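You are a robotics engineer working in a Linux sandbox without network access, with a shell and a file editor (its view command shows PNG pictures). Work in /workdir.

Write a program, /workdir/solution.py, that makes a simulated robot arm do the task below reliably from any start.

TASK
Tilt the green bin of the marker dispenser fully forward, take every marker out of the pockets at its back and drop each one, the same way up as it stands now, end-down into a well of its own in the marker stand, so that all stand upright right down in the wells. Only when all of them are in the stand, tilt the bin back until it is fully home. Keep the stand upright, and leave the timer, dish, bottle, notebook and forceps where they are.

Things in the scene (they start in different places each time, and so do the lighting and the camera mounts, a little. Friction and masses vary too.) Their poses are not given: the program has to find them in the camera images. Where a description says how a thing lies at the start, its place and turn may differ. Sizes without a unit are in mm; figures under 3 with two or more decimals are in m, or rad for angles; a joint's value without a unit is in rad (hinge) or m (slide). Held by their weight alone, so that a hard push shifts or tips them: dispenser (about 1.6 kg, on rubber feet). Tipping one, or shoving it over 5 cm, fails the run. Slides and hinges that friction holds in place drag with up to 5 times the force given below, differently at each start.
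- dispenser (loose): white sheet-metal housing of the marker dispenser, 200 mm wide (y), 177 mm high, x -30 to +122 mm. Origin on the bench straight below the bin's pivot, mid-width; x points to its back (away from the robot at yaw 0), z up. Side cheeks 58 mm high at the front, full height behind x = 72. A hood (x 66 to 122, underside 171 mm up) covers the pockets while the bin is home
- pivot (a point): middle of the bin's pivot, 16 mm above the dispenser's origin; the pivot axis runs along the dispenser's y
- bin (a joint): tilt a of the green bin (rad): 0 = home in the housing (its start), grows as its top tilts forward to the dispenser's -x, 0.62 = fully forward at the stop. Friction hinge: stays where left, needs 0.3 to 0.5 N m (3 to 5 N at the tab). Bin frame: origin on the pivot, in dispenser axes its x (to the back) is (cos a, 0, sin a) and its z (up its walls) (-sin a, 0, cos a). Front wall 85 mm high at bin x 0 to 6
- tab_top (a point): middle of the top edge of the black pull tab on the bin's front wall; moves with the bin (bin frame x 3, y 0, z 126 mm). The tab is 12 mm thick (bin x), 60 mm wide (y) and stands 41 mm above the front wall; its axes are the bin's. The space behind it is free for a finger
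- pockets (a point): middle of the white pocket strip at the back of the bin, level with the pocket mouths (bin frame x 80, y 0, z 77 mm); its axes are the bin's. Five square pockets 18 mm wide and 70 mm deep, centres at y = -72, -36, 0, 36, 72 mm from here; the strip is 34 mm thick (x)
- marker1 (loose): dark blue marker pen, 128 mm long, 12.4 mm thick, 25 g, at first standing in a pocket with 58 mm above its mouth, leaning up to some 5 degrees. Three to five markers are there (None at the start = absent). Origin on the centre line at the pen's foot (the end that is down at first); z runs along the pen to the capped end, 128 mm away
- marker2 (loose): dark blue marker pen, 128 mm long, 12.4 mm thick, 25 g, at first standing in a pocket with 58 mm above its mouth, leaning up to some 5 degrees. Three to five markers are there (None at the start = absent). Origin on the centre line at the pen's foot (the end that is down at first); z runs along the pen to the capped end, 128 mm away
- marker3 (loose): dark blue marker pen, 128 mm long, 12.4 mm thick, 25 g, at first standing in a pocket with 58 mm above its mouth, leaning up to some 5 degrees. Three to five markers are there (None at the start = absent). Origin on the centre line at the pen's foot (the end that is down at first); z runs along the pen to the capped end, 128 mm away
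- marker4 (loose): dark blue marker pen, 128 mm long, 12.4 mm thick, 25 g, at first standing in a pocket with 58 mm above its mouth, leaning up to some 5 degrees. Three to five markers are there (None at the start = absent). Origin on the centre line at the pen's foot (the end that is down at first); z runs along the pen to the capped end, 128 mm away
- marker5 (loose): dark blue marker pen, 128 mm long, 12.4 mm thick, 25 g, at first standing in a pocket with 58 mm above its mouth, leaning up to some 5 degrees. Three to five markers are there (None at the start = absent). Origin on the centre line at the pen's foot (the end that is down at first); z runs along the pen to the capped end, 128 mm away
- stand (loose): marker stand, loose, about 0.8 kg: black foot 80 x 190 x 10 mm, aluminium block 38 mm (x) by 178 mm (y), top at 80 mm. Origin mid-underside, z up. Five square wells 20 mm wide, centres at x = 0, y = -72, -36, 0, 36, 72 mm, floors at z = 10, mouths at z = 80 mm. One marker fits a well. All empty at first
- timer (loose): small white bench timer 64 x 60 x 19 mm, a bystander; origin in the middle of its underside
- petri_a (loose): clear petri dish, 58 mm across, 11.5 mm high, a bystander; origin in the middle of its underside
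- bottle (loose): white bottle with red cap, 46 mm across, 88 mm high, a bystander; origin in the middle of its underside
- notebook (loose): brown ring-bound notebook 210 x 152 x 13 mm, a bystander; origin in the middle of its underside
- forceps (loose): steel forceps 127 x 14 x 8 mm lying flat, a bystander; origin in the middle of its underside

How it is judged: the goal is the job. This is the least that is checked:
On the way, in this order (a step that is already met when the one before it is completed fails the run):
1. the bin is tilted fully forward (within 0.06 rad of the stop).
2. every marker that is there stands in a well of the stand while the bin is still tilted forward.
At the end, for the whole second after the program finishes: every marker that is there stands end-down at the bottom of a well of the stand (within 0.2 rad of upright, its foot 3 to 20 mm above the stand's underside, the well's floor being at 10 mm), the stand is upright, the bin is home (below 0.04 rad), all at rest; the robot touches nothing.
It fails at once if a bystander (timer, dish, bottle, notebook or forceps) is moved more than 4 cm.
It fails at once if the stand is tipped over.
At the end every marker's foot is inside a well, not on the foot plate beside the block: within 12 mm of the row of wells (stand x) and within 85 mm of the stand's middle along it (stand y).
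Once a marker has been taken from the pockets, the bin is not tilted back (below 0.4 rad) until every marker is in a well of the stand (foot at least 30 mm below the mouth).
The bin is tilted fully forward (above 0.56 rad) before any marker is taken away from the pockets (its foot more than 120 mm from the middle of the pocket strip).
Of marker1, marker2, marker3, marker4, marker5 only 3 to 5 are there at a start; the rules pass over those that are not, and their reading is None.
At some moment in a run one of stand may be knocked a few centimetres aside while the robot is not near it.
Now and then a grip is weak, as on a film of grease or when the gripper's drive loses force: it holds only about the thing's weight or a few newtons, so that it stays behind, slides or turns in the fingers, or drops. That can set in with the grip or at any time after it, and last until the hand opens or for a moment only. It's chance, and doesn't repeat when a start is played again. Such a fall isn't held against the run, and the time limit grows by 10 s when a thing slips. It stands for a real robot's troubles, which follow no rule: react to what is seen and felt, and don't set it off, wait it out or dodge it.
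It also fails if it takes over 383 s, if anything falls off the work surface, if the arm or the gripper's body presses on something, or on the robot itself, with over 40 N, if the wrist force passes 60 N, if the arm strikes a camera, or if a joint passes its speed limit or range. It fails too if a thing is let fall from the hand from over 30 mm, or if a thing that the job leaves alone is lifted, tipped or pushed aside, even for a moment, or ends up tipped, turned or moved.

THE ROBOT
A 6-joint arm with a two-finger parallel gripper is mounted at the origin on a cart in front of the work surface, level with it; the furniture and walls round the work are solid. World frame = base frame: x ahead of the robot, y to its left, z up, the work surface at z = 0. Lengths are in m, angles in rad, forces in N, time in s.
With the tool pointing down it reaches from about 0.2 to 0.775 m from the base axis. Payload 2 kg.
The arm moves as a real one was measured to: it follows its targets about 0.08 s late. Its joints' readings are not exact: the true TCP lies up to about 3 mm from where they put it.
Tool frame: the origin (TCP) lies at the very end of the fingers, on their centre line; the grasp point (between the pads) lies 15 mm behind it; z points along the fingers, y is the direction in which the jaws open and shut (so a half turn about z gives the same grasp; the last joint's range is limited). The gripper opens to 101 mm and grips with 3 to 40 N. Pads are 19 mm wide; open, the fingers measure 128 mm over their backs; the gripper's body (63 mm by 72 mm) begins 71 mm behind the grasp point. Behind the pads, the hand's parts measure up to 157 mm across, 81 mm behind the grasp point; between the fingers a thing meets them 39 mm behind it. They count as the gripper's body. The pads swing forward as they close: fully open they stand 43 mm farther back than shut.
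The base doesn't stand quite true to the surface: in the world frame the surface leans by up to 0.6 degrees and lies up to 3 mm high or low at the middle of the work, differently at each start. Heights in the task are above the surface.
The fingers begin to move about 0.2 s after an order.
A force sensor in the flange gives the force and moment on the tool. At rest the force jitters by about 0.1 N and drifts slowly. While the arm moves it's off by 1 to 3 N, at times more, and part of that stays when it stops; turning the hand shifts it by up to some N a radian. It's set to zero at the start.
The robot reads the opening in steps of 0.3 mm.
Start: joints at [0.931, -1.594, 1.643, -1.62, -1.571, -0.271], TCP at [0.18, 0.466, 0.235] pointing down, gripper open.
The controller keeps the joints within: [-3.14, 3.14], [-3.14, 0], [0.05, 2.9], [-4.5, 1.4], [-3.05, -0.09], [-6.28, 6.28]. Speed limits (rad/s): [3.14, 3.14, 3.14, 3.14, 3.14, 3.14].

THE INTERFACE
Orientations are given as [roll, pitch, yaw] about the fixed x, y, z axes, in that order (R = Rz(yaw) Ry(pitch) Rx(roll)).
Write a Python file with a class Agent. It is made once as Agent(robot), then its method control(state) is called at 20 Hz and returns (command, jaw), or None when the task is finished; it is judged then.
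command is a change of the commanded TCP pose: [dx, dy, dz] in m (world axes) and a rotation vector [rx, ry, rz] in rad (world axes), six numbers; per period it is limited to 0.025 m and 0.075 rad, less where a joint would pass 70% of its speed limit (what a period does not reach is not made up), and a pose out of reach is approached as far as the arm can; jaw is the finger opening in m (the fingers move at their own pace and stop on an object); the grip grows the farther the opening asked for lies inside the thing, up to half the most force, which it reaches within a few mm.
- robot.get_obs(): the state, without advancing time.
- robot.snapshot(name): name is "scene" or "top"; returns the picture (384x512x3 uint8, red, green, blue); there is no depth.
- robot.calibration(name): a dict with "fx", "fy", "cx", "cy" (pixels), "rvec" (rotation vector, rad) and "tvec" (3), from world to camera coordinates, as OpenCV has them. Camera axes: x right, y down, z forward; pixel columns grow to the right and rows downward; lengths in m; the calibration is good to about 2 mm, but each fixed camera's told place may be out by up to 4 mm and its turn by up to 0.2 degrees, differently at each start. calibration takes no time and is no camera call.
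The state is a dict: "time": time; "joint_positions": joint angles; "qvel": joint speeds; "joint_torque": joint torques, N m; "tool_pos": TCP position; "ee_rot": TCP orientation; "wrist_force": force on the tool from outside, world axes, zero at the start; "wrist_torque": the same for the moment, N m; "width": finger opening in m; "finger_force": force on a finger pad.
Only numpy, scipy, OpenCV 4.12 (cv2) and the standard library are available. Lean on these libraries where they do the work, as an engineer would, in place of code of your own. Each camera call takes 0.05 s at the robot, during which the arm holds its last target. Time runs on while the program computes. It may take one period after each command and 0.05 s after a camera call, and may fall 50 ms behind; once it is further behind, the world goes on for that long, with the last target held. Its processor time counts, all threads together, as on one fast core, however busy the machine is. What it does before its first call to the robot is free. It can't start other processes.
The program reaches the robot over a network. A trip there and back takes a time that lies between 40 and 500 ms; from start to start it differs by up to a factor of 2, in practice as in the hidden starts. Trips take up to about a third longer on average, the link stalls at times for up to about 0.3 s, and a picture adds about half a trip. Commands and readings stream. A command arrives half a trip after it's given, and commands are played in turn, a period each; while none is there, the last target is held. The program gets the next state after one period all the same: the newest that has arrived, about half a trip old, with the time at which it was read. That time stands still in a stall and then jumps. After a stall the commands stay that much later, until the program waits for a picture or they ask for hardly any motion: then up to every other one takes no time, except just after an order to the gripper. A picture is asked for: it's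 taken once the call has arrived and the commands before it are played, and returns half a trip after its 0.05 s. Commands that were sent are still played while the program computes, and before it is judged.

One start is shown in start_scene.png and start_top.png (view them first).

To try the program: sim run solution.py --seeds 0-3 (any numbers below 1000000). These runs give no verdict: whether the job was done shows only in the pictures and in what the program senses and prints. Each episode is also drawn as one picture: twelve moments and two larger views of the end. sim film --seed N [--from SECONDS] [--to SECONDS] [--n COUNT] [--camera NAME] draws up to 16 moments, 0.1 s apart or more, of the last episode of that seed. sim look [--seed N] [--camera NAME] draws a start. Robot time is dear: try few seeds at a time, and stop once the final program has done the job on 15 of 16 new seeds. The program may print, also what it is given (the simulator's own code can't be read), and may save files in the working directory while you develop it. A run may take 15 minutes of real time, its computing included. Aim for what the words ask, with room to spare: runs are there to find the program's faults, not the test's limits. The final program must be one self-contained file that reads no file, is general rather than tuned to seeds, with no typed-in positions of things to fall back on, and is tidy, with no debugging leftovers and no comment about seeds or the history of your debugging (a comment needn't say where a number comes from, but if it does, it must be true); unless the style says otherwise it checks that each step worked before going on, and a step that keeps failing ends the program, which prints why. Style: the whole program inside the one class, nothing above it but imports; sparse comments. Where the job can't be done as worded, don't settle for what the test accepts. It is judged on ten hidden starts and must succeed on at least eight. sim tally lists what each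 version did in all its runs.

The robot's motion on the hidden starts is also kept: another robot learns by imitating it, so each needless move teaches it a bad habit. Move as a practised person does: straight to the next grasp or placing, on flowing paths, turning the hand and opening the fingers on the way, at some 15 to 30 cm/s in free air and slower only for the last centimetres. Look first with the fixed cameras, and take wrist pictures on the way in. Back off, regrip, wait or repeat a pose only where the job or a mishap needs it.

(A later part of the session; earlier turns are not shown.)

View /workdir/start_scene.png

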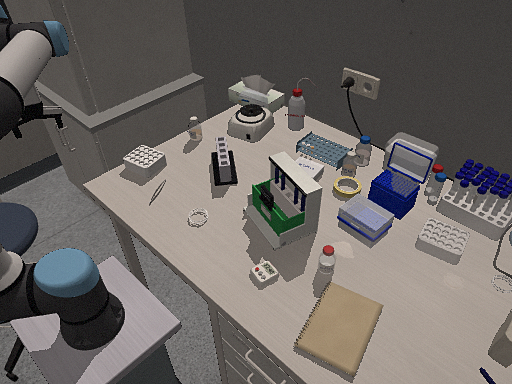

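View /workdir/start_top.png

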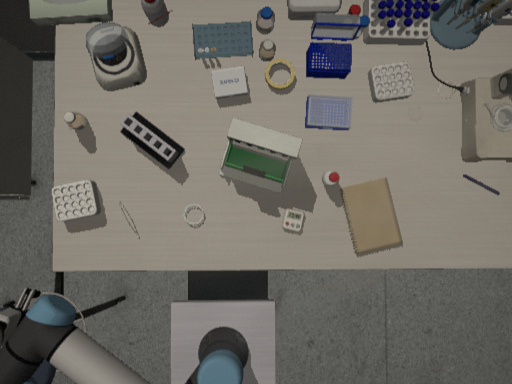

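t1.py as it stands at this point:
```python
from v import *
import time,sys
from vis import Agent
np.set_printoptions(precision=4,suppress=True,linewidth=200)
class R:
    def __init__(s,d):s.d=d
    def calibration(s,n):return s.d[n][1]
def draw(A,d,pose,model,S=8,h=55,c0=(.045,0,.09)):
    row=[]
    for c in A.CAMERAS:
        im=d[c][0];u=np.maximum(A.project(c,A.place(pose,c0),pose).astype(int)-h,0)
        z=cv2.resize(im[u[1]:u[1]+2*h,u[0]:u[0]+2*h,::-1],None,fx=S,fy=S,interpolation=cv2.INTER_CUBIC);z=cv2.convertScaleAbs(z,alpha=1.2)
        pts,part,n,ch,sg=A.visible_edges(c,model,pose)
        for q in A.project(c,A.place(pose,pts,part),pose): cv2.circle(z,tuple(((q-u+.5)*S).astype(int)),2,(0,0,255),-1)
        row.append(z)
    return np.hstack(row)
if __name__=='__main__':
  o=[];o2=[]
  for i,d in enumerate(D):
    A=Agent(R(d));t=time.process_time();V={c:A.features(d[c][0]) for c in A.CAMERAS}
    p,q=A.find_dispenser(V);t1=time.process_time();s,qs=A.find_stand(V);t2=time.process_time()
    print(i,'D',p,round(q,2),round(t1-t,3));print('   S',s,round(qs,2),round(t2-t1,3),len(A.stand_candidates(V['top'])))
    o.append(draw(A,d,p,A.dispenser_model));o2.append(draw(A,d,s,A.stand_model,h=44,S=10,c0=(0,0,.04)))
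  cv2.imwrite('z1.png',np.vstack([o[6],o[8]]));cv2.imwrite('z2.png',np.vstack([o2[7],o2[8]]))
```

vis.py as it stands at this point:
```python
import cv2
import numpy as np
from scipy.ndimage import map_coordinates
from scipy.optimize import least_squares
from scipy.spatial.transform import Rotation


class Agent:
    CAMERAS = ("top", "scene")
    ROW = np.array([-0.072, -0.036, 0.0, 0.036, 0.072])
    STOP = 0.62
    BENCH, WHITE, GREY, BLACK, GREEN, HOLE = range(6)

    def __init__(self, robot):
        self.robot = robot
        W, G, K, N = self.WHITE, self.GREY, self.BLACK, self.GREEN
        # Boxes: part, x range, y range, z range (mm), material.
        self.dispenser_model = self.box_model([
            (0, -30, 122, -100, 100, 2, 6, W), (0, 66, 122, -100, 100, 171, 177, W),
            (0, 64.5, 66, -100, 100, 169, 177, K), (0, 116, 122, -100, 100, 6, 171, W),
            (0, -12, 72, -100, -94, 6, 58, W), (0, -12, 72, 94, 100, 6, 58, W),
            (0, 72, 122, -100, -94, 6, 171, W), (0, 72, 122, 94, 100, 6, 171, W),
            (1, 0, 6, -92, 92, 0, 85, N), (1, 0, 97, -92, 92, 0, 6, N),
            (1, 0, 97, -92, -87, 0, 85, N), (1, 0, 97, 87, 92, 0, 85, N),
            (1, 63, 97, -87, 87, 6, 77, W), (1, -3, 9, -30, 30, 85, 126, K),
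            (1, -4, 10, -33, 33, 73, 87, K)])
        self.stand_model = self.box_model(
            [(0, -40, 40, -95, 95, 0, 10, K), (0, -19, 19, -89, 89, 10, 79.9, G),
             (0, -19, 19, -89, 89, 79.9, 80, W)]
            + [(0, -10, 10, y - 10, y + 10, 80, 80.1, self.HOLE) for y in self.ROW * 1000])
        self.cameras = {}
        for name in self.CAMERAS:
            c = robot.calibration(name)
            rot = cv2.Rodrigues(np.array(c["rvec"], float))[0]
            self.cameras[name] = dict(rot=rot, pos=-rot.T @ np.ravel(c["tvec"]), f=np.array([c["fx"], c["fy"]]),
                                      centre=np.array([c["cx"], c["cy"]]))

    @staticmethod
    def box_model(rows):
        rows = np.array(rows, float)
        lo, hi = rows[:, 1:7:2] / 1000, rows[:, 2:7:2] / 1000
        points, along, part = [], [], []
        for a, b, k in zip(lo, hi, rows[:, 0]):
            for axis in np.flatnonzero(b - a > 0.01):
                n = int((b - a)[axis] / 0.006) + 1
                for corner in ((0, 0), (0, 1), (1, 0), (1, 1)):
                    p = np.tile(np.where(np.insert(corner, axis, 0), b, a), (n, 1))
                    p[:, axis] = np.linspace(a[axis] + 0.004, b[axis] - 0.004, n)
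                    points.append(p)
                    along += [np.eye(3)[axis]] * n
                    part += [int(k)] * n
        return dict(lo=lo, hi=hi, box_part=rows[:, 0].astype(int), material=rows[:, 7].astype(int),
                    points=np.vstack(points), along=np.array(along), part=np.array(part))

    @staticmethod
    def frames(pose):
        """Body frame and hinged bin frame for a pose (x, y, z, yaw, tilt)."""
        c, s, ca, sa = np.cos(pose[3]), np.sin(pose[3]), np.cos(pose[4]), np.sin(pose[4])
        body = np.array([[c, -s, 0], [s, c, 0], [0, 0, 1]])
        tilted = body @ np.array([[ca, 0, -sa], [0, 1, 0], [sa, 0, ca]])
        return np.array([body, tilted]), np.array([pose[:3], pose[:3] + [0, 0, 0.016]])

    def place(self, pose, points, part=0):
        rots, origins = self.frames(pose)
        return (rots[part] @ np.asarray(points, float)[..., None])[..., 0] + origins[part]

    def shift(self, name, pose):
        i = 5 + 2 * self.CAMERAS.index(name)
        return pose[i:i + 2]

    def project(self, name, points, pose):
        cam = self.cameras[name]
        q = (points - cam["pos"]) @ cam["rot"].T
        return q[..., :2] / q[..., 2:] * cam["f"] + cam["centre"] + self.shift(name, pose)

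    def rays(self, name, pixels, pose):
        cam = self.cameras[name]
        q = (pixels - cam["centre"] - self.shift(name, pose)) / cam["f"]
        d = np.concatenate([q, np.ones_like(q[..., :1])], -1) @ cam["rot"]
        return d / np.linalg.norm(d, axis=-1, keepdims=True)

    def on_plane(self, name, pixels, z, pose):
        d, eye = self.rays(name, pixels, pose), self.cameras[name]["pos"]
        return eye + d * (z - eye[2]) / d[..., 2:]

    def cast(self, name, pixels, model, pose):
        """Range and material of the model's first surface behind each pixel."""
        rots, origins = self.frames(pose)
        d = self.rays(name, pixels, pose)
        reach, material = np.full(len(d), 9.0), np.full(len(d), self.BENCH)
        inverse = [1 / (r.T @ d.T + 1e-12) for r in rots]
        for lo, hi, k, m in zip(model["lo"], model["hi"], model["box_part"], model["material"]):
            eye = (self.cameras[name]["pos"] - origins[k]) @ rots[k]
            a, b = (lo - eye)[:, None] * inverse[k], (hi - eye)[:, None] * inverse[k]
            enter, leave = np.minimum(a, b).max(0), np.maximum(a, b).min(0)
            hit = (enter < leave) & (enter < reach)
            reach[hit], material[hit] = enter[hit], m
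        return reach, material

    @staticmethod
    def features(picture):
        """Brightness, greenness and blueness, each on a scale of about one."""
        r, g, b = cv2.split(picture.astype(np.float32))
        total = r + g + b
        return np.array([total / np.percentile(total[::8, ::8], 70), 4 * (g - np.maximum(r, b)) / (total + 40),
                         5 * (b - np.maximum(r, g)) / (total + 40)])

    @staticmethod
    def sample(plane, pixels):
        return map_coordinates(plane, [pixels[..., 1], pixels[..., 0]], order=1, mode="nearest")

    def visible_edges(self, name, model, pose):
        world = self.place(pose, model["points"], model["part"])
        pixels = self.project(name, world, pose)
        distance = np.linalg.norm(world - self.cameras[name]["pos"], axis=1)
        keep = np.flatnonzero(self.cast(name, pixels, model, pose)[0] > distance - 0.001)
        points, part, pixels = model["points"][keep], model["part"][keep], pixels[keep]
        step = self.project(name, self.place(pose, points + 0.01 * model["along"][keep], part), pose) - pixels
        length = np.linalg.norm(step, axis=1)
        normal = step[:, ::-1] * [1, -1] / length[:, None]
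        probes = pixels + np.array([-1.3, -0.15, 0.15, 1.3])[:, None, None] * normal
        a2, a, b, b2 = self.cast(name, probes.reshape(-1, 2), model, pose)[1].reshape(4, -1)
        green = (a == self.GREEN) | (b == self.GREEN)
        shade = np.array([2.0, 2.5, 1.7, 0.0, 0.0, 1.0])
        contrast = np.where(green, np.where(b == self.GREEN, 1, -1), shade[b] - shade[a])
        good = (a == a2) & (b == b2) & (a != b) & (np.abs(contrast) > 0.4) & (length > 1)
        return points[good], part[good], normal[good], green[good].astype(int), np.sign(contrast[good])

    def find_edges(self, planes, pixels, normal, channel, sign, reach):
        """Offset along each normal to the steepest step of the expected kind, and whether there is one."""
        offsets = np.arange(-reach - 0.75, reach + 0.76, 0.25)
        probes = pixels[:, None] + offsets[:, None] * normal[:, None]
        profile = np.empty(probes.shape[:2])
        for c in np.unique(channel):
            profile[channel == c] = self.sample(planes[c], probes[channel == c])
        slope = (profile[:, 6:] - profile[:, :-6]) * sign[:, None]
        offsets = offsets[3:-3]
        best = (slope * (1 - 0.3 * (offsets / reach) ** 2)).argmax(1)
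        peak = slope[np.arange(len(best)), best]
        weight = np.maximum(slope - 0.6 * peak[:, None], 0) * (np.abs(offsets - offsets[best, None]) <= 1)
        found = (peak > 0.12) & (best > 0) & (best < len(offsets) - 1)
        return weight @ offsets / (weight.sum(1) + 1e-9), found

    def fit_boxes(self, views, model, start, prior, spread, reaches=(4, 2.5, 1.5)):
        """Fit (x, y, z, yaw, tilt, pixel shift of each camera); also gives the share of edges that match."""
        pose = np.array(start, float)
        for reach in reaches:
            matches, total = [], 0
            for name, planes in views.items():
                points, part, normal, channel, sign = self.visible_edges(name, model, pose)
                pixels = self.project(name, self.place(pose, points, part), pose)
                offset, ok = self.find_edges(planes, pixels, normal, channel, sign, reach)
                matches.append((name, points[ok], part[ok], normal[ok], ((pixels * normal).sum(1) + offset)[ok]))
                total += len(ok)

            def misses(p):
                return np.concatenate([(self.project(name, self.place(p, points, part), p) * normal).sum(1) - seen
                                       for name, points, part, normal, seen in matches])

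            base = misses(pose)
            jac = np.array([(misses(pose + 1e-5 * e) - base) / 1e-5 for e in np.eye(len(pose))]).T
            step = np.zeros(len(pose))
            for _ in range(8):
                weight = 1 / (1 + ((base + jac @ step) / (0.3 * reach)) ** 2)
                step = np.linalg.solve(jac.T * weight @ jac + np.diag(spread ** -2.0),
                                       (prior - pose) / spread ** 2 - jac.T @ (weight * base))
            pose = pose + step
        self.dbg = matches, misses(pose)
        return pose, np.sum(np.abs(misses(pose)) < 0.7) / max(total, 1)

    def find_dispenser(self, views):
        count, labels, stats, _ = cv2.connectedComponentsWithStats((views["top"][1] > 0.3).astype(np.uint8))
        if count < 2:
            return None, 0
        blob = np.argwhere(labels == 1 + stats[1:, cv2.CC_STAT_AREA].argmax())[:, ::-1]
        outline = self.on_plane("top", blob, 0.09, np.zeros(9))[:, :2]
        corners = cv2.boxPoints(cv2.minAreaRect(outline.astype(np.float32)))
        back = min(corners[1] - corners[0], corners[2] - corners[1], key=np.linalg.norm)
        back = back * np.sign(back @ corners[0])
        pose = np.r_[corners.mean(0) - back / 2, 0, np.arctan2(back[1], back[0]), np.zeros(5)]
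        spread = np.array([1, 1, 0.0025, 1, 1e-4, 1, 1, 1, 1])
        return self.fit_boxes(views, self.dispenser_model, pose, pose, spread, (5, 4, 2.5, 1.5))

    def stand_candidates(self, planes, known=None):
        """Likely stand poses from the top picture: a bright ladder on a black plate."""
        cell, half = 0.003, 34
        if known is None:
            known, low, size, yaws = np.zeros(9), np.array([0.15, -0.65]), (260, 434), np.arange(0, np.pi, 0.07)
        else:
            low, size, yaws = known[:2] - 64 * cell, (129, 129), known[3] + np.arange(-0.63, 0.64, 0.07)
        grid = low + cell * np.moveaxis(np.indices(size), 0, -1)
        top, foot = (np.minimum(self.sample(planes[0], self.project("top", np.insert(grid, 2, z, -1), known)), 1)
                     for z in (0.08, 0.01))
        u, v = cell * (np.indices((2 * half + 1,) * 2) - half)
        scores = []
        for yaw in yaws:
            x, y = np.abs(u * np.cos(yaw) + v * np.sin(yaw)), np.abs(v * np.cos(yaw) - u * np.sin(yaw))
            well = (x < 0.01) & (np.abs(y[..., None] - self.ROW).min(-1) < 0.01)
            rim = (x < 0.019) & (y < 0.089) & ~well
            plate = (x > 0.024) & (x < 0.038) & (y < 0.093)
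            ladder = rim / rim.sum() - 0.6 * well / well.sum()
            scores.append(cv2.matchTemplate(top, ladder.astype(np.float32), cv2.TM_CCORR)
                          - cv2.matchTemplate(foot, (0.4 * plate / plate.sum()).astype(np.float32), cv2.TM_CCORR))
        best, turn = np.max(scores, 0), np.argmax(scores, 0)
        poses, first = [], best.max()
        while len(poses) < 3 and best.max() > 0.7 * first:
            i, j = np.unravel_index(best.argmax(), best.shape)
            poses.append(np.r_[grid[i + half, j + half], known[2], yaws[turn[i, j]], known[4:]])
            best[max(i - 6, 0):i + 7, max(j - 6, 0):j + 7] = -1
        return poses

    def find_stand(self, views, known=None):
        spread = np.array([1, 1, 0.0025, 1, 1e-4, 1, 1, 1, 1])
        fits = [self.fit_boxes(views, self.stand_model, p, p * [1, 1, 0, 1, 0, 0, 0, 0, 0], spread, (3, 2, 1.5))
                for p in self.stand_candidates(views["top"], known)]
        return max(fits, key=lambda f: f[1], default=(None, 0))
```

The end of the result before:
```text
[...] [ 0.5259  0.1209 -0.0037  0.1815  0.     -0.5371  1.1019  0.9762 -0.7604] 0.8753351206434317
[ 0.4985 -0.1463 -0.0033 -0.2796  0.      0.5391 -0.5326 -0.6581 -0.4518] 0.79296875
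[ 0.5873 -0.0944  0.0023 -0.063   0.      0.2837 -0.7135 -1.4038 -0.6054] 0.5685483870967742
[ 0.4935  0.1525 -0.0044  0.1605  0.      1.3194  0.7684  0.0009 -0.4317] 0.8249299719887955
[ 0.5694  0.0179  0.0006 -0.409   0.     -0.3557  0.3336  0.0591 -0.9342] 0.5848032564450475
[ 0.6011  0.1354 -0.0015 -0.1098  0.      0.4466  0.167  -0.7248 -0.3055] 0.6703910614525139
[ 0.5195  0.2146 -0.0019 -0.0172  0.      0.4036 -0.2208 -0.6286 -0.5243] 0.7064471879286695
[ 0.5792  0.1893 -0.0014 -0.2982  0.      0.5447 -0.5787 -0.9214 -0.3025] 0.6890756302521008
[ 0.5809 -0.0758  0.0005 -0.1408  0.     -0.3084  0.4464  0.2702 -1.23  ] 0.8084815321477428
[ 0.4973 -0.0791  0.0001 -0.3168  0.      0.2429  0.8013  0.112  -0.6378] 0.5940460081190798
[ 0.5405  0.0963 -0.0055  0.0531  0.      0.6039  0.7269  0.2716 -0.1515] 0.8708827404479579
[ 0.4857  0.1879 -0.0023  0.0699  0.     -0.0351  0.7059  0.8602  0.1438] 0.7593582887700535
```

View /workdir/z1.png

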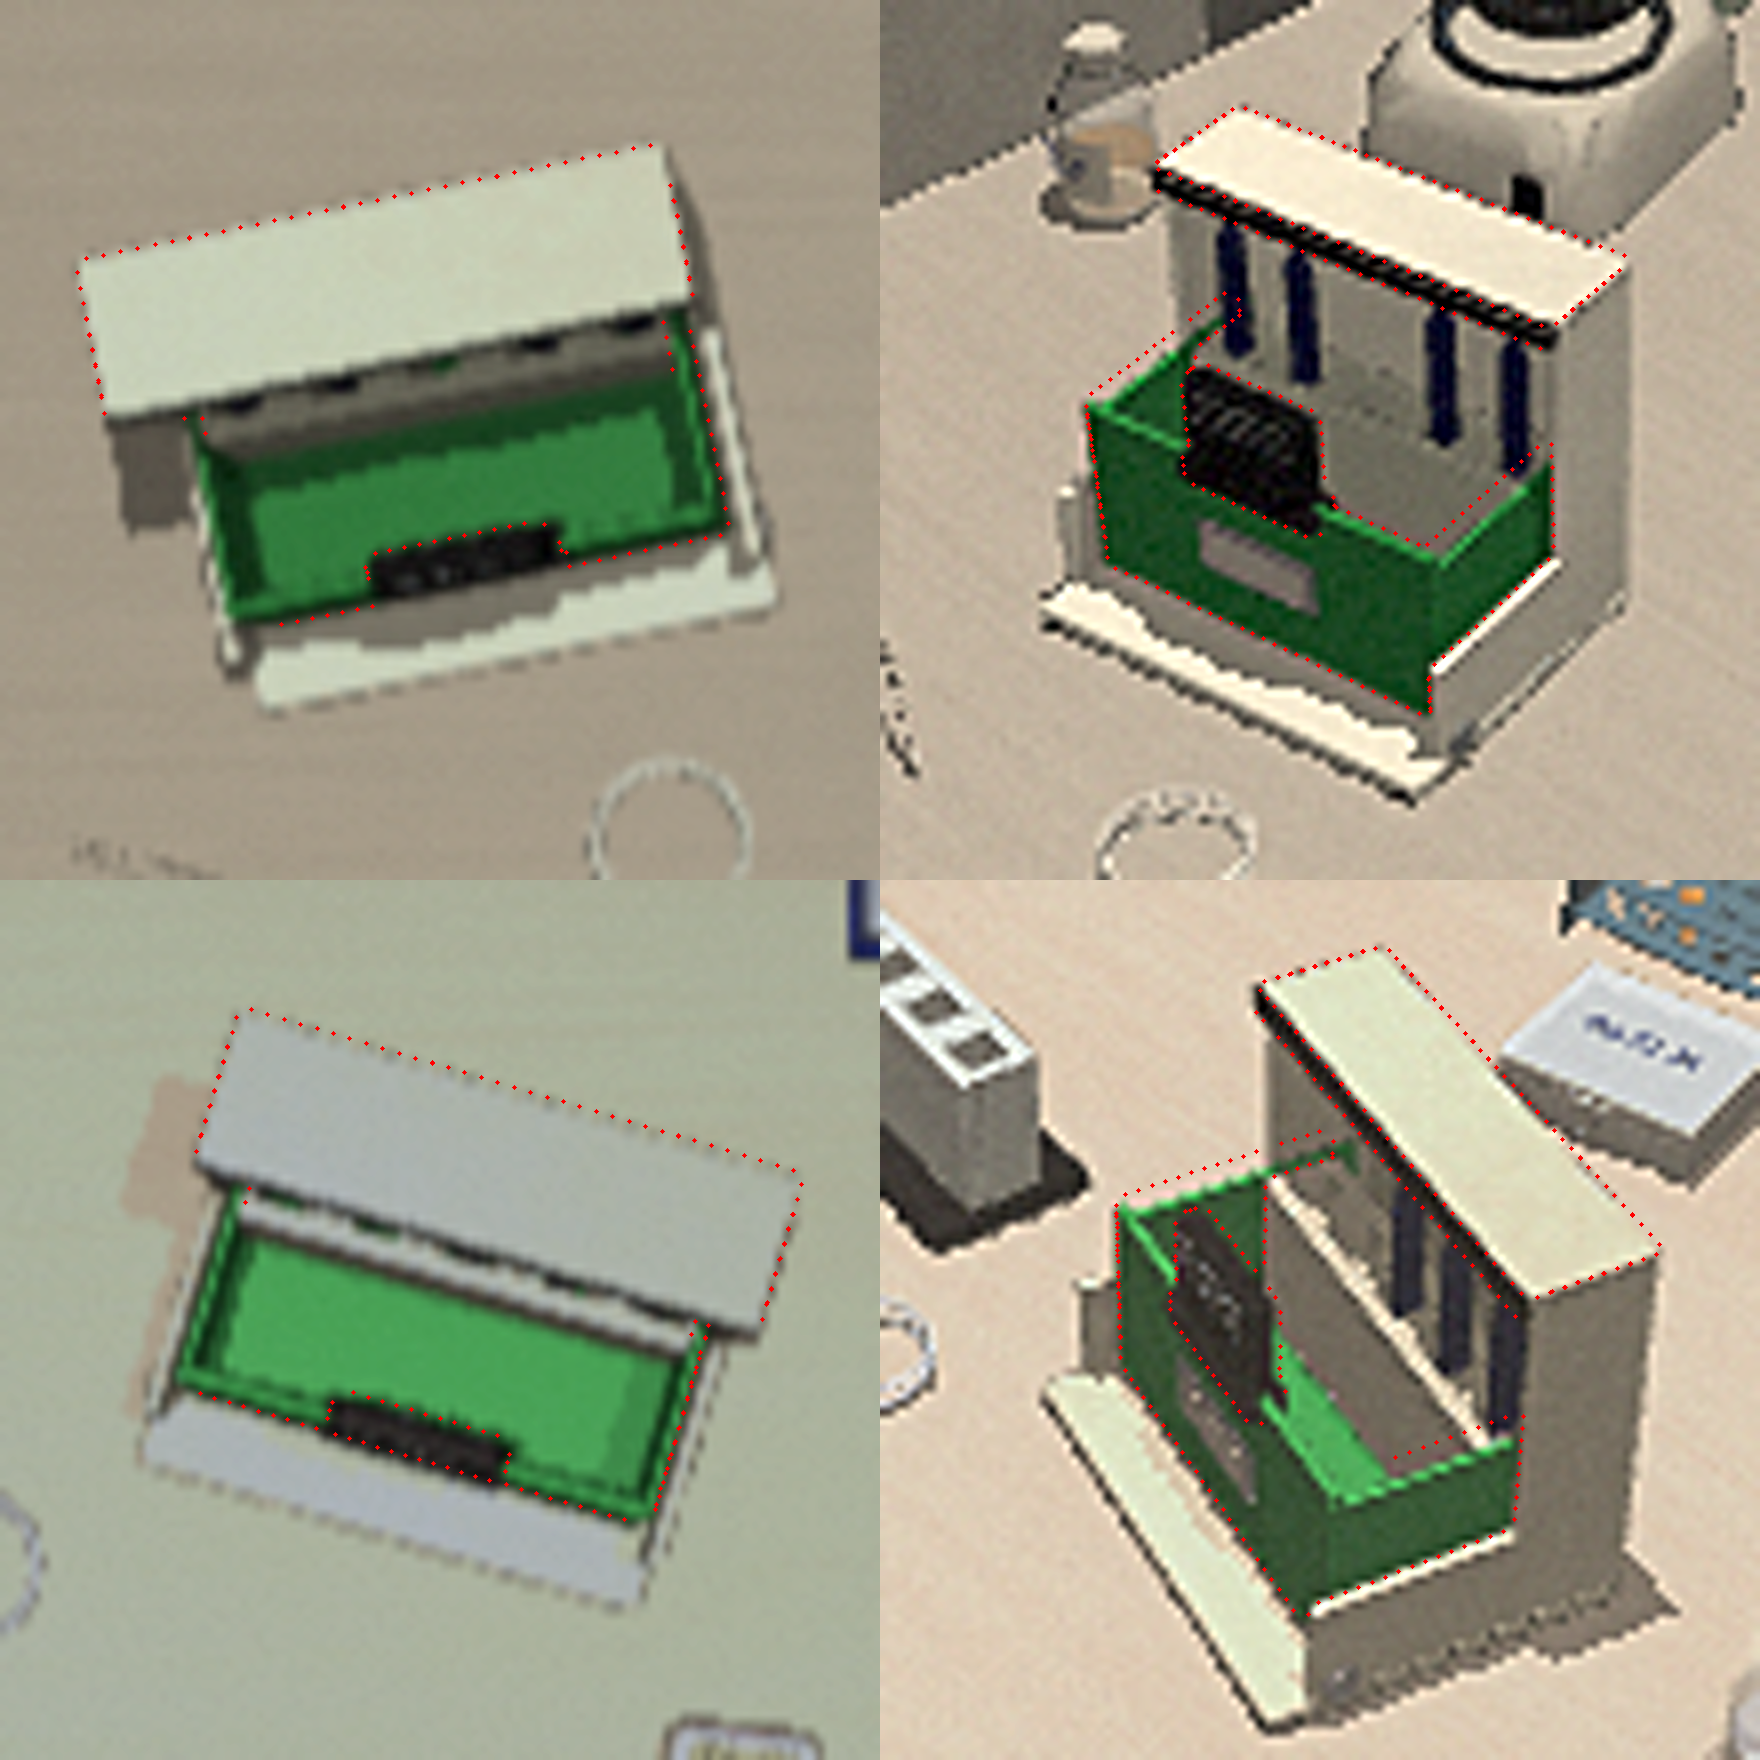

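```bash
cd /workdir; cat > t3.py <<'E'
from t1 import *
import collections
exec(open('t2.py').read().split('def sc')[0].split('import *')[1])
P.update(eval('dict(%s)'%sys.argv[1]))
G=collections.defaultdict(list);o=[]
for A,V,d in zip(As,Vs,D):
    m=A.dispenser_model=mk(**P);p,q=A.find_dispenser(V);s,_=A.find_stand(V);print(p,round(q,2),(p-s)[[2,5,6,7,8]]);o.append(draw(A,d,p,m))
    for c in A.CAMERAS:
        pts,part,n,ch,sg=A.visible_edges(c,m,p);px=A.project(c,A.place(p,pts,part),p);off,ok=A.find_edges(V[c],px,n,ch,sg,3)
        for a,k,nn,of,pp in zip(pts[ok],part[ok],n[ok],off[ok],px[ok]):
            i=np.argmin(np.abs(m['points']-a).sum(1));ax=m['along'][i].argmax();key=(a*1000).round(1);key[ax]=np.nan
            g=np.array([(A.project(c,A.place(p,a+e*1e-3,k),p)-pp)@nn for e in np.eye(3)]);G[c,int(k),str(key)].append(np.r_[of,g])
for k in sorted(G):
    v=np.array(G[k])
    if len(v)>40:print(k,len(v),np.median(v[:,0]).round(2),'px/mm',v[:,1:].mean(0).round(2))
cv2.imwrite('z1.png',np.vstack([o[0],o[9]]))
E
OMP_NUM_THREADS=1 OPENBLAS_NUM_THREADS=1 python3 t3.py "hw=89,sh=81,sz=168,ck=94"
```

```text
[ 0.5257  0.1202 -0.0041  0.1808  0.     -1.0277  1.0322  0.9952 -0.8683] 0.92 [-0.0019 -0.4559 -0.3818  0.256  -1.1234]
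[ 0.4974 -0.1463 -0.0036 -0.278   0.      0.5837 -1.0025 -0.2967 -0.586 ] 0.81 [-0.0019  0.097  -0.4442  0.9122 -0.2896]
[ 0.5834 -0.0941  0.0024 -0.0611  0.     -0.0049 -0.0217 -0.2857 -0.9781] 0.63 [ 0.0018 -0.6025 -0.6691  0.2607 -0.3591]
[ 0.4926  0.1517 -0.0053  0.1581  0.      0.6799  0.3313  0.1728 -0.7706] 0.82 [-0.004   0.0987  0.7076  0.2637 -0.6563]
[ 0.5694  0.0187  0.0001 -0.4054  0.     -0.1615 -0.1573  0.3131 -0.7136] 0.62 [ 0.0008 -0.3708 -0.4292  0.8971 -0.4453]
[ 0.6001  0.1346 -0.0015 -0.111   0.     -0.2277  0.108  -0.5554 -0.417 ] 0.67 [ 0.001  -0.4475 -0.6687 -0.4474 -0.2732]
[ 0.5192  0.214  -0.0024 -0.0182  0.     -0.1087 -0.2927 -0.6105 -0.6775] 0.77 [-0.0002 -0.243   0.3235 -0.2923 -0.7063]
[ 0.5797  0.1891 -0.0016 -0.2973  0.      0.3637 -0.7852 -0.9815 -0.1722] 0.73 [-0.0007 -0.2347 -0.3616  0.0589 -0.5634]
[ 0.5801 -0.0759 -0.0003 -0.1397  0.     -0.2621  0.0702  0.5113 -1.3801] 0.86 [ 0.0002 -0.7213 -0.8898  0.7468 -0.367 ]
[ 0.4975 -0.0782 -0.0001 -0.3157  0.      0.2563  0.8543  0.3953 -0.3327] 0.68 [ 0.0009 -0.0923  0.0453  0.0176  0.0526]
[ 0.5397  0.0957 -0.0065  0.0528  0.      0.2172  0.2707  0.4664 -0.4217] 0.9 [-0.0027 -0.3894 -0.3565  0.3816 -0.9461]
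[ 0.4853  0.1873 -0.003   0.0677  0.     -0.5078  0.4221  0.9268 -0.062 ] 0.76 [ 0.0001 -0.3589 -0.1598  0.3434 -0.3317]
('scene', 0, '[   nan -100.   176.9]') 222 0.0 px/mm [-0.    0.24  0.23]
('scene', 0, '[  nan -100.  177.]') 117 -0.01 px/mm [-0.    0.24  0.23]
('scene', 0, '[  nan 100.  176.9]') 190 -0.05 px/mm [-0.    0.2   0.24]
('scene', 0, '[ 64.5   nan 168. ]') 333 0.23 px/mm [-0.25  0.   -0.21]
('scene', 0, '[ 66.    nan 176.9]') 405 -0.38 px/mm [-0.25 -0.   -0.21]
('scene', 0, '[ 66.  nan 177.]') 808 -0.36 px/mm [-0.25 -0.   -0.21]
('scene', 0, '[ 72. -94.  nan]') 95 0.09 px/mm [-0.24  0.21  0.  ]
('scene', 0, '[ nan -94.  58.]') 168 0.02 px/mm [0.   0.25 0.2 ]
('scene', 0, '[ nan 100. 177.]') 98 -0.06 px/mm [-0.    0.2   0.24]
('scene', 0, '[122.    nan 176.9]') 662 0.37 px/mm [-0.23 -0.   -0.22]
('scene', 0, '[122.  nan 177.]') 330 0.39 px/mm [-0.23  0.   -0.22]
('scene', 1, '[  9.  nan 126.]') 122 0.43 px/mm [-0.26 -0.   -0.19]
('scene', 1, '[  9. -30.  nan]') 82 0.72 px/mm [-0.26  0.19  0.  ]
('scene', 1, '[ 0. 89. nan]') 346 0.19 px/mm [-0.25  0.16  0.  ]
('scene', 1, '[ 0. nan  0.]') 656 -0.16 px/mm [-0.25  0.   -0.16]
('scene', 1, '[ 6. nan 85.]') 83 0.4 px/mm [-0.25 -0.   -0.2 ]
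('scene', 1, '[ nan -85.  81.]') 138 -0.32 px/mm [0.   0.24 0.21]
('scene', 1, '[-3. 30. nan]') 72 -0.02 px/mm [-0.26  0.18 -0.  ]
('scene', 1, '[-4. nan 73.]') 144 -0.04 px/mm [-0.26 -0.   -0.18]
('scene', 1, '[63. 85. nan]') 55 0.2 px/mm [-0.26  0.14  0.  ]
('scene', 1, '[63. nan  6.]') 57 0.03 px/mm [-0.27 -0.   -0.14]
('scene', 1, '[nan 85. 77.]') 66 -0.08 px/mm [-0.    0.2   0.22]
('scene', 1, '[nan 89. 81.]') 173 -0.3 px/mm [0.   0.21 0.22]
('top', 0, '[   nan -100.   176.9]') 176 0.06 px/mm [-0.    0.37  0.01]
('top', 0, '[  nan -100.  177.]') 93 0.06 px/mm [-0.    0.37  0.01]
('top', 0, '[  nan 100.  176.9]') 161 -0.51 px/mm [0.   0.37 0.07]
('top', 0, '[ nan 100. 177.]') 85 -0.52 px/mm [-0.    0.37  0.07]
('top', 0, '[122.    nan 176.9]') 406 0.17 px/mm [-0.36 -0.   -0.06]
('top', 0, '[122.  nan 177.]') 204 0.18 px/mm [-0.36 -0.   -0.06]
('top', 1, '[  9.  nan 126.]') 132 0.57 px/mm [-0.36  0.   -0.03]
('top', 1, '[ 0. nan  0.]') 468 -0.76 px/mm [-0.33  0.   -0.02]
('top', 1, '[ 0. nan  6.]') 151 -0.47 px/mm [-0.33  0.   -0.02]
('top', 1, '[ nan -89.   0.]') 174 0.42 px/mm [-0.    0.33  0.02]
('top', 1, '[ nan -89.   6.]') 70 0.35 px/mm [-0.    0.33  0.02]
('top', 1, '[ nan -89.  81.]') 48 -0.09 px/mm [ 0.    0.35 -0.03]
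('top', 1, '[-4. nan 73.]') 72 0.59 px/mm [-0.35 -0.   -0.02]
('top', 1, '[63. nan  6.]') 340 -0.04 px/mm [-0.33 -0.   -0.04]
('top', 1, '[nan 89. 81.]') 100 -0.02 px/mm [0.   0.35 0.05]
```

```bash
cd /workdir; python3 - <<'E'
s=open('vis.py').read()
a=s.index("        self.dispenser_model =");b=s.index("        self.stand_model =")
s=s[:a]+'''        self.dispenser_model = self.box_model([
            (0, -30, 122, -100, 100, 2, 6, G), (0, 67, 121, -100, 100, 176.9, 177, W),
            (0, 64, 67, -100, 100, 168, 177, K), (0, 116, 121, -100, 100, 6, 176.9, G),
            (0, -12, 72, -100, -94, 6, 58, G), (0, -12, 72, 94, 100, 6, 58, G),
            (0, 72, 121, -100, -94, 6, 176.9, G), (0, 72, 121, 94, 100, 6, 176.9, G),
            (1, 0.5, 6, -89, 89, 0, 85, N), (1, 0.5, 97, -89, 89, 0, 6, N),
            (1, 0.5, 97, -89, -85, 0, 80, N), (1, 0.5, 97, 85, 89, 0, 80, N),
            (1, 63, 97, -85, 85, 6, 77, G), (1, -3, 8, -30, 30, 85, 126, K),
            (1, -4, 10, -33, 33, 73, 87, K)])
'''+s[b:]
s=s.replace('''centre=np.array([c["cx"], c["cy"]]))
''','''centre=np.array([c["cx"], c["cy"]]))
        self.state = self.pos = self.rot = None
        self.jaw = 0.1
        self.steps = self.job()

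    def control(self, state):
        self.state = state
        if self.pos is None:
            self.pos, self.rot = self.measured()
        try:
            pos, rot = next(self.steps)
        except StopIteration:
            return None
        except RuntimeError as why:
            print("Stopped:", why)
            return None
        command = np.r_[pos - self.pos, (rot * self.rot.inv()).as_rotvec()]
        self.pos, self.rot = pos, rot
        return command, self.jaw
''')
s=s.replace("> distance - 0.001)","> distance - 0.001)\n        keep = keep[~self.hidden(name, world[keep], self.pos, self.rot)]")
s=s.replace("from scipy.optimize import least_squares\n","").replace("import map_coordinates","import convolve1d, map_coordinates")
s=s.replace("    STOP = 0.62\n","    STOP = 0.62\n    PERIOD = 0.05\n    FAST = 0.28\n    GAP = 0.032\n    UP = np.array([0.0, 0.0, 1.0])\n")
s+='''
    def hidden(self, name, points, pos, rot):
        """Which points the hand, taken as a row of balls, hides from a camera."""
        eye = self.cameras[name]["pos"]
        balls = pos - np.outer([0.012, 0.04, 0.07, 0.11, 0.16, 0.21, 0.27, 0.33], rot.apply(self.UP)) - eye
        radii = np.array([0.02, 0.03, 0.045, 0.055, 0.05, 0.05, 0.055, 0.065])
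        distance = np.linalg.norm(points - eye, axis=-1, keepdims=True)
        along = (points - eye) / distance @ balls.T
        return (((balls ** 2).sum(1) - along ** 2 < radii ** 2) & (along < distance)).any(-1)

    def look(self):
        yield from self.wait(2)
        return {name: self.features(self.robot.snapshot(name)) for name in self.CAMERAS}

    def track_dispenser(self, views, tilt):
        start = self.dispenser.copy()
        start[4] = tilt
        spread = np.array([0.002, 0.002, 1e-4, 0.02, 0.2, 0.05, 0.05, 0.05, 0.05])
        self.dispenser, quality = self.fit_boxes(views, self.dispenser_model, start, start, spread)
        self.log("disp", self.dispenser, quality)

    def track_stand(self, views):
        spread = np.array([1, 1, 0.0025, 1, 1e-4, 1, 1, 1, 1])
        pose, quality = self.fit_boxes(views, self.stand_model, self.stand, self.stand * [1, 1, 0, 1, 0, 0, 0, 0, 0], spread, (2, 1.5))
        if quality < 0.8:
            pose, quality = self.find_stand(views, self.stand)
        self.log("stand", pose, quality)
        self.stand = pose

    def pocket_markers(self, views):
        """Sideways place, at the height of the grasp, of the marker in each filled pocket."""
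        found = {}
        ys = np.arange(-0.016, 0.0161, 0.001)
        for i, y in enumerate(self.ROW):
            grid = np.stack(np.broadcast_arrays(0.076, y + ys[:, None], np.linspace(0.105, 0.13, 8)), -1)
            pixels = self.project("top", self.place(self.dispenser, grid, 1), self.dispenser)
            blue = self.sample(views["top"][2], pixels).mean(1)
            self.log("pocket", i, blue.max())
            if blue.max() > 0.25:
                weight = np.maximum(blue - 0.3 * blue.max(), 0)
                found[i] = y + weight @ ys / weight.sum()
        return found

    def fit_marker(self, views, foot, axis, length, pose):
        """Refine a marker's foot and axis from the outline of its lowest `length` in both pictures."""
        across = np.linalg.svd(axis[None])[2][1:]
        p = np.zeros(5)
        for reach in (2.5, 1.5, 1.5):
            rows, misses, total = [], [], 0
            for name, planes in views.items():
                f, u = foot + p[:3], self.unit(axis + p[3:] @ across)
                view = self.unit(self.cameras[name]["pos"] - f)
                side = self.unit(np.cross(u, view))
                heights = np.linspace(0.008, length, 16)
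                heights = np.r_[heights, heights, np.zeros(3)]
                rim = np.sign(u @ view) * np.cross(side, u)
                out = np.vstack([np.tile(side, (16, 1)), np.tile(-side, (16, 1)), rim + np.outer([-0.25, 0, 0.25], side)])
                world = f + heights[:, None] * u + 0.006 * out
                pixels = self.project(name, world, pose)
                jac = np.array([self.project(name, world + 1e-4 * e, pose) - pixels for e in np.eye(3)]) / 1e-4
                down = self.unit(-u @ jac[:, 0])
                right = down[::-1] * [1, -1]
                right *= np.sign(side @ jac[:, 0] @ right)
                normal = np.vstack([np.tile(right, (16, 1)), np.tile(-right, (16, 1)), np.tile(down, (3, 1))])
                dark = self.sample(planes[0], pixels + 2.5 * normal) < 0.5
                offset, ok = self.find_edges(planes, pixels, normal, 2 * dark, 1 - 2 * dark, reach)
                g = np.einsum("knj,nj->nk", jac, normal)
                rows.append(np.hstack([g, heights[:, None] * g @ across.T])[ok])
                misses.append(offset[ok])
                total += len(ok)
            rows, misses = np.vstack(rows), np.concatenate(misses)
            step = self.robust_step(rows, -misses, -p, np.array([0.01, 0.01, 0.01, 0.1, 0.1]), reach)
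            p += step
        return foot + p[:3], self.unit(axis + p[3:] @ across), np.sum(np.abs(rows @ step - misses) < 0.8) / total

    @staticmethod
    def robust_step(jac, misses, to_prior, spread, reach):
        step = np.zeros(len(spread))
        for _ in range(8):
            weight = 1 / (1 + ((misses + jac @ step) / (0.3 * reach)) ** 2)
            step = np.linalg.solve(jac.T * weight @ jac + np.diag(spread ** -2.0),
                                   to_prior / spread ** 2 - jac.T @ (weight * misses))
        return step

    def blueness(self, views, points, pose):
        return np.array([np.clip(self.sample(planes[2], self.project(name, points, pose)), 0, 0.8)
                         for name, planes in views.items()])

    def held_marker(self, views):
        """Foot and axis of the marker between the pads, in the tool frame."""
        turn, x, y = (g.ravel() for g in np.meshgrid(np.arange(-0.9, 0.91, 0.04), np.arange(-0.012, 0.0121, 0.003),
                                                    np.arange(-0.006, 0.0061, 0.003)))
        starts = self.pos + self.rot.apply(np.c_[x, y, 0 * x - 0.015])
        ways = self.rot.apply(np.c_[np.sin(turn), 0 * turn, np.cos(turn)])
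        lines = starts[:, None] + np.linspace(0.03, 0.095, 10)[:, None] * ways[:, None]
        best = self.blueness(views, lines, self.stand).mean((0, 2)).argmax()
        lengths = np.arange(0.04, 0.145, 0.001)
        blue = self.blueness(views, starts[best] + lengths[:, None] * ways[best], self.stand)[1]
        length = lengths[np.cumsum(blue - 0.5 * np.median(blue[:40])).argmax()] - 0.004
        foot, axis, quality = self.fit_marker(views, starts[best] + length * ways[best], -ways[best], length - 0.03, self.stand)
        foot, axis = self.rot.inv().apply([foot - self.pos, axis])
        self.log("held", foot, axis, quality, length)
        return foot, axis, quality

    @staticmethod
    def unit(v):
        return v / np.linalg.norm(v, axis=-1, keepdims=True)

    def log(self, *a):
        pass

    def measured(self):
        return np.array(self.state["tool_pos"], float), Rotation.from_euler("xyz", self.state["ee_rot"])

    def wait(self, periods):
        for _ in range(periods):
            yield self.pos, self.rot

    def trajectory(self, waypoints):
        """Smooth poses, one a period, through (position, rotation, speed) waypoints, with the progress along them."""
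        knots, times = [np.r_[self.pos, self.rot.as_quat(), 0]], [0.0]
        for i, (pos, rot, speed) in enumerate(waypoints):
            quat = rot.as_quat()
            quat *= np.copysign(1, quat @ knots[-1][3:7])
            angle = 2 * np.arccos(min(quat @ knots[-1][3:7], 1))
            times.append(times[-1] + max(np.linalg.norm(pos - knots[-1][:3]) / speed, angle / 1.15, 1e-3))
            knots.append(np.r_[pos, quat, i + 1])
        ticks = np.arange(-2, np.ceil(times[-1] / self.PERIOD) + 4) * self.PERIOD
        path = np.array([np.interp(ticks, times, column) for column in np.transpose(knots)]).T
        window = np.hanning(9)[1:-1]
        path = convolve1d(path, window / window.sum(), axis=0, mode="nearest")
        return zip(path[:, :3], Rotation.from_quat(path[:, 3:7]), path[:, 7])

    def move(self, waypoints, halt=None):
        """Follow the waypoints; True if `halt(progress)` ended the move early."""
        for pos, rot, progress in self.trajectory(waypoints):
            if halt and halt(progress):
                return True
            yield pos, rot
        return False

    def tab_pose(self, tilt, x, z, speed):
        """The open fingers astride the tab, leaning clear of the hood."""
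        pose = self.dispenser.copy()
        pose[4] = tilt
        pos = self.place(pose, [0.003 + x, 0, z], 1)
        pose[4] = 0.15 + tilt * (1 - 0.15 / self.STOP)
        return pos, self.bin_grip(pose), speed

    def bin_grip(self, pose):
        return Rotation.from_matrix(self.frames(pose)[0][1] @ [[0, 1, 0], [1, 0, 0], [0, 0, -1]])

    def swing_bin(self, end, lead_in):
        """Reach over the tab and carry it round its arc until the stop is felt."""
        start = self.dispenser[4]
        way = np.sign(end - start)
        side = -way * (self.GAP / 2 - 0.0065)
        path = lead_in + [self.tab_pose(start, 0, 0.145, self.FAST), self.tab_pose(start, 0, 0.108, 0.12)]
        path += [self.tab_pose(a, side, 0.108, 0.08) for a in np.linspace(start, end - way * 0.06, 7)]
        slow = len(path)
        path.append(self.tab_pose(end + way * 0.08, side, 0.108, 0.015))
        push = self.tab_pose(end, 0, 0, 0)[1].apply([0, way, 0])
        forces = []

        def at_stop(progress):
            force = push @ self.state["wrist_force"]
            if slow - 3 < progress < slow:
                forces.append(force)
            return progress >= slow and force > np.median(forces) + 3.5

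        felt = yield from self.move(path, at_stop)
        self.log("swing", felt, np.median(forces), (self.measured()[0] - self.tab_pose(end, side, 0.108, 0)[0]) @ push)
        return [self.tab_pose(end, side / 2, 0.11, 0.08), self.tab_pose(end, 0, 0.145, 0.2)]

    def bin_pose(self, point, speed):
        return self.place(self.dispenser, point, 1), self.bin_grip(self.dispenser), speed

    def upright_pose(self, foot, axis, target, rot):
        """Tool pose that stands the held marker upright with its foot at `target`, jaws across the row."""
        across = self.frames(self.stand)[0][0][:, 0]
        across = across * np.sign(across @ rot.apply([0, 1, 0]))
        rot = Rotation.align_vectors([self.UP, across], [axis, [0, 1, 0]], weights=[np.inf, 1])[0]
        return target - rot.apply(foot), rot

    def inspection_pose(self, well, foot, axis, filled, source):
        """A pose close over the well from which both cameras see the held marker and most of the stand."""
        mouth = self.place(self.stand, [0, self.ROW[well], 0.08])
        upright = self.upright_pose(foot, axis, mouth, self.bin_grip(self.dispenser))[1]
        stand = self.place(self.stand, [[x, y, 0.08] for x in (-0.02, 0.02) for y in self.ROW * 1.2])
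        pens = self.place(self.stand, np.reshape([[0, self.ROW[i], z] for i in filled for z in (0.09, 0.11, 0.13)], (-1, 3)))
        inward = np.arctan2(-mouth[1], -mouth[0])
        options = []
        for radius, turn in [(0, 0)] + [(r, t) for r in (0.035, 0.07) for t in np.arange(8) * np.pi / 4]:
            spot = mouth + [radius * np.cos(turn), radius * np.sin(turn), 0.085]
            for lean in inward + np.array([-0.8, 0, 0.8]):
                up = self.unit(self.unit(self.cameras["top"]["pos"] - spot) + 0.48 * np.array([np.cos(lean), np.sin(lean), 0]))
                tip = np.cross(self.UP, up)
                rot = Rotation.from_rotvec(self.unit(tip) * np.arccos(up[2])) * upright
                pos = spot - rot.apply(foot)
                shaft = spot + np.outer([-0.015, 0, 0.02, 0.04, 0.06], up)
                cost = 4 * radius + 3 * np.linalg.norm(pos - source) + 0.5 * np.arccos(up[2]) + 0.1 * abs(lean - inward)
                for name, planes in self.backdrop.items():
                    pixels = self.project(name, shaft, self.stand)
                    cost += 1.5 * self.hidden(name, stand, pos, rot).mean() + 2 * self.hidden(name, shaft, pos, rot).mean()
                    cost += self.sample(planes, pixels).mean()
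                    if len(pens):
                        gaps = np.linalg.norm(pixels[:, None] - self.project(name, pens, self.stand), axis=2)
                        cost += 2 * np.mean(gaps.min(1) < 9)
                options.append((cost, pos, rot))
        return min(options, key=lambda o: o[0])[1:]

    def grip(self):
        self.jaw = 0.0
        for _ in range(40):
            yield from self.wait(1)
            if self.state["finger_force"] > 8 or self.state["width"] < 0.006:
                break
        return self.holding()

    def holding(self):
        return 0.009 < self.state["width"] < 0.017

    def release(self):
        self.jaw = self.GAP - 0.006
        for _ in range(30):
            yield from self.wait(1)
            if self.state["width"] > 0.016:
                break

    def insert(self, well, foot, axis):
        def pose(z, speed):
            return (*self.upright_pose(foot, axis, self.place(self.stand, [0, self.ROW[well], z]), self.rot), speed)

        forces = []

        def blocked(progress):
            force = self.state["wrist_force"][2]
            if progress < 2:
                forces.append(force)
            return progress >= 2 and force > np.median(forces[-6:]) + 5

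        path = [pose(0.15, 0.2), pose(0.09, 0.18), pose(0.07, 0.04), pose(0.016, 0.1)]
        return not (yield from self.move(path, blocked))

    def job(self):
        views = {name: self.features(self.robot.snapshot(name)) for name in self.CAMERAS}
        self.backdrop = {name: cv2.blur(0.5 * (p[0] < 0.5) + 2.0 * (p[2] > 0.2), (7, 7)) for name, p in views.items()}
        self.dispenser, quality = self.find_dispenser(views)
        self.stand, quality = self.find_stand(views)
        self.log("start", self.dispenser, self.stand)
        self.jaw = self.GAP
        away = yield from self.swing_bin(self.STOP, [self.tab_pose(0, -0.02, 0.21, self.FAST)])
        self.dispenser[4] = self.STOP
        yield from self.move(away + [self.bin_pose([0.03, 0, 0.16], 0.2)])
        views = yield from self.look()
        self.track_dispenser(views, self.STOP)
        markers = self.pocket_markers(views)
        self.log(markers)
        wells = sorted(range(5), key=lambda i: np.linalg.norm(self.place(self.stand, [0, self.ROW[i], 0])))[:len(markers)][::-1]
        filled, away = [], []
        for (pocket, y), well in zip(markers.items(), wells):
            self.jaw = self.GAP
            yield from self.move(away + [self.bin_pose([0.08, y, 0.16], self.FAST), self.bin_pose([0.08, y, 0.105], 0.13)])
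            ok = yield from self.grip()
            self.log("grip", ok, self.state["width"], self.state["wrist_force"])
            out = self.bin_pose([0.08, y, 0.255], 0.22)
            pos, rot = self.inspection_pose(well, np.array([0, 0, 0.098]), -self.UP, filled, out[0])
            yield from self.move([self.bin_pose([0.08, y, 0.125], 0.1), out, (pos, rot, self.FAST)])
            views = yield from self.look()
            self.track_stand(views)
            foot, axis, quality = self.held_marker(views)
            ok = yield from self.insert(well, foot, axis)
            self.log("insert", ok, self.state["wrist_force"])
            if not ok:
                return
            yield from self.release()
            filled.append(well)
            away = [(self.pos + 0.09 * self.UP, self.rot, 0.22), self.bin_pose([0.07, y, 0.21], self.FAST)]
        self.jaw = self.GAP
        yield from self.move(away[:1] + [self.tab_pose(self.STOP, 0.02, 0.19, self.FAST)])
        views = yield from self.look()
        self.track_dispenser(views, self.STOP)
        away = yield from self.swing_bin(0, [])
        yield from self.move(away + [self.tab_pose(0, -0.04, 0.2, self.FAST)])
        views = yield from self.look()
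        self.track_dispenser(views, 0)
'''
a=s.index("            step = np.zeros(len(pose))");b=s.index("        self.dbg")
s=s[:a]+"            pose = pose + self.robust_step(jac, base, prior - pose, spread, reach)\n"+s[s.index("        return pose, np.sum"):]
open('solution.py','w').write(s)
E
cat > mkdev.py <<'E'
import sys
s=open('solution.py').read().replace('class Agent:','class Base:')
s+='''

import pickle, os, time
np.set_printoptions(precision=4, suppress=True, linewidth=200)
class Rec:
    def __init__(s, r, a): s.r=r; s.a=a; s.pics=[]
    def calibration(s, n): return s.r.calibration(n)
    def get_obs(s): return s.r.get_obs()
    def snapshot(s, n):
        im=s.r.snapshot(n); a=s.a
        s.pics.append(dict(name=n, im=im, t=a.state['time'], pos=a.pos.copy(), quat=a.rot.as_quat(), stand=np.copy(getattr(a,'stand',None)), disp=np.copy(getattr(a,'dispenser',None))))
        return im
class Agent(Base):
    def __init__(s, robot):
        s.rec=Rec(robot, s); s.trace=[]; s.saved=0
        s.cal={n:robot.calibration(n) for n in s.CAMERAS}
        s.tag='%05d'%(int(abs(s.cal['top']['tvec'][0])*1e7)%100000); print('tag', s.tag)
        Base.__init__(s, s.rec)
    def log(s, *a): print('%.2f'%s.state['time'], *a)
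    def save(s):
        pickle.dump(dict(cal=s.cal, pics=s.rec.pics, trace=s.trace), open('/workdir/data/r%s.pkl'%s.tag,'wb'))
    def control(s, st):
        t=time.process_time()
        try: out=Base.control(s, st)
        except Exception: s.save(); raise
        s.trace.append((dict(st), s.pos.copy(), s.rot.as_quat(), s.jaw, time.process_time()-t))
        if out is None or len(s.trace)%100==0: s.save()
        return out
'''
if len(sys.argv)>1: s+=open(sys.argv[1]).read()
open('dev.py','w').write(s)
E
python3 mkdev.py; time sim run dev.py --seeds 1
```

```text
seed 1: ran (49.13 s, 0.64 s of it while the program computed)
  peaks (forces smoothed over 0.04 s; joint_speed as a share of its limit): {'wrist_N': 17.28, 'joint_speed': 0.62}
  printed:
    tag 06823
    0.00 start [ 0.5271  0.1199 -0.0031  0.1824  0.     -1.0315  1.2583  0.5992 -0.5067] [ 0.6721 -0.1443 -0.0022  1.8275  0.     -0.5718  1.4139  0.7392  0.2551]
    4.93 swing True 9.246998555215601 -0.0030839984741614815
    5.83 disp [ 0.5238  0.1196 -0.0032  0.1817  0.6397 -1.0393  1.2551  0.5951 -0.4845] 0.9087179487179488
    5.83 pocket 0 1.1663773
    5.83 pocket 1 0.99939287
    5.83 pocket 2 -1.0351363
    5.83 pocket 3 1.1606125
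    5.83 pocket 4 1.1660132
    5.83 {0: np.float64(-0.07274535120156896), 1: np.float64(-0.036358780741247425), 3: np.float64(0.03632372120164902), 4: np.float64(0.07196718857951521)}
    7.90 grip True 0.01136 [-2.7507  1.249   3.3335]
    10.35 stand [ 0.6721 -0.1442 -0.0022  1.8278  0.     -0.527   1.412   0.7782  0.2569] 0.8616024973985432
    10.35 held [ 0.0002 -0.0052  0.0944] [-0.0039  0.0197 -0.9998] 0.8857142857142857 0.11500000000000007
    13.12 insert True [-3.1505  0.1072  0.2303]
    16.82 grip True 0.01136 [-3.476   1.1241  3.611 ]
    19.27 stand [ 0.672  -0.1445 -0.0019  1.8289  0.     -0.6399  1.3674  0.6969  0.2466] 0.8338493292053664
    19.27 held [-0.0005 -0.0049  0.0936] [ 0.0057  0.0206 -0.9998] 0.9428571428571428 0.11400000000000007
    22.05 insert True [-2.9358 -0.778  -0.1037]
    25.85 grip True 0.01136 [-2.1653  1.6715  3.13  ]
    28.30 stand [ 0.6719 -0.1446 -0.0018  1.829   0.     -0.7121  1.294   0.6714  0.2086] 0.7928205128205128
    28.30 held [-0.0014 -0.0047  0.0939] [ 0.0061  0.0206 -0.9998] 0.9 0.11200000000000007
    31.35 insert True [-3.3158 -0.3635  0.2555]
    35.02 grip True 0.01136 [-2.7727  0.5988  4.0206]
    37.48 stand [ 0.6717 -0.1447 -0.0015  1.829   0.     -0.7661  1.2186  0.6573  0.1889] 0.7723076923076924
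    37.48 held [-0.0011 -0.0044  0.094 ] [ 0.0027  0.027  -0.9996] 0.9142857142857143 0.11400000000000007
    40.44 insert True [-3.436  -0.4622  0.2556]
    43.10 disp [ 0.5237  0.1195 -0.0032  0.1821  0.6234 -1.0463  1.2632  0.6035 -0.4845] 0.9011857707509882
    46.31 swing False 3.143650318067305 -0.007067897479178512
    47.30 disp [ 0.5336  0.1209 -0.0032  0.1837  0.01   -1.05    1.2542  0.6071 -0.4927] 0.9548088064889919
seed 1 drawn, picture: /workdir/pics/film_13_1.png
1 run

real	1m51.158s
user	0m0.035s
sys	0m0.010s
```

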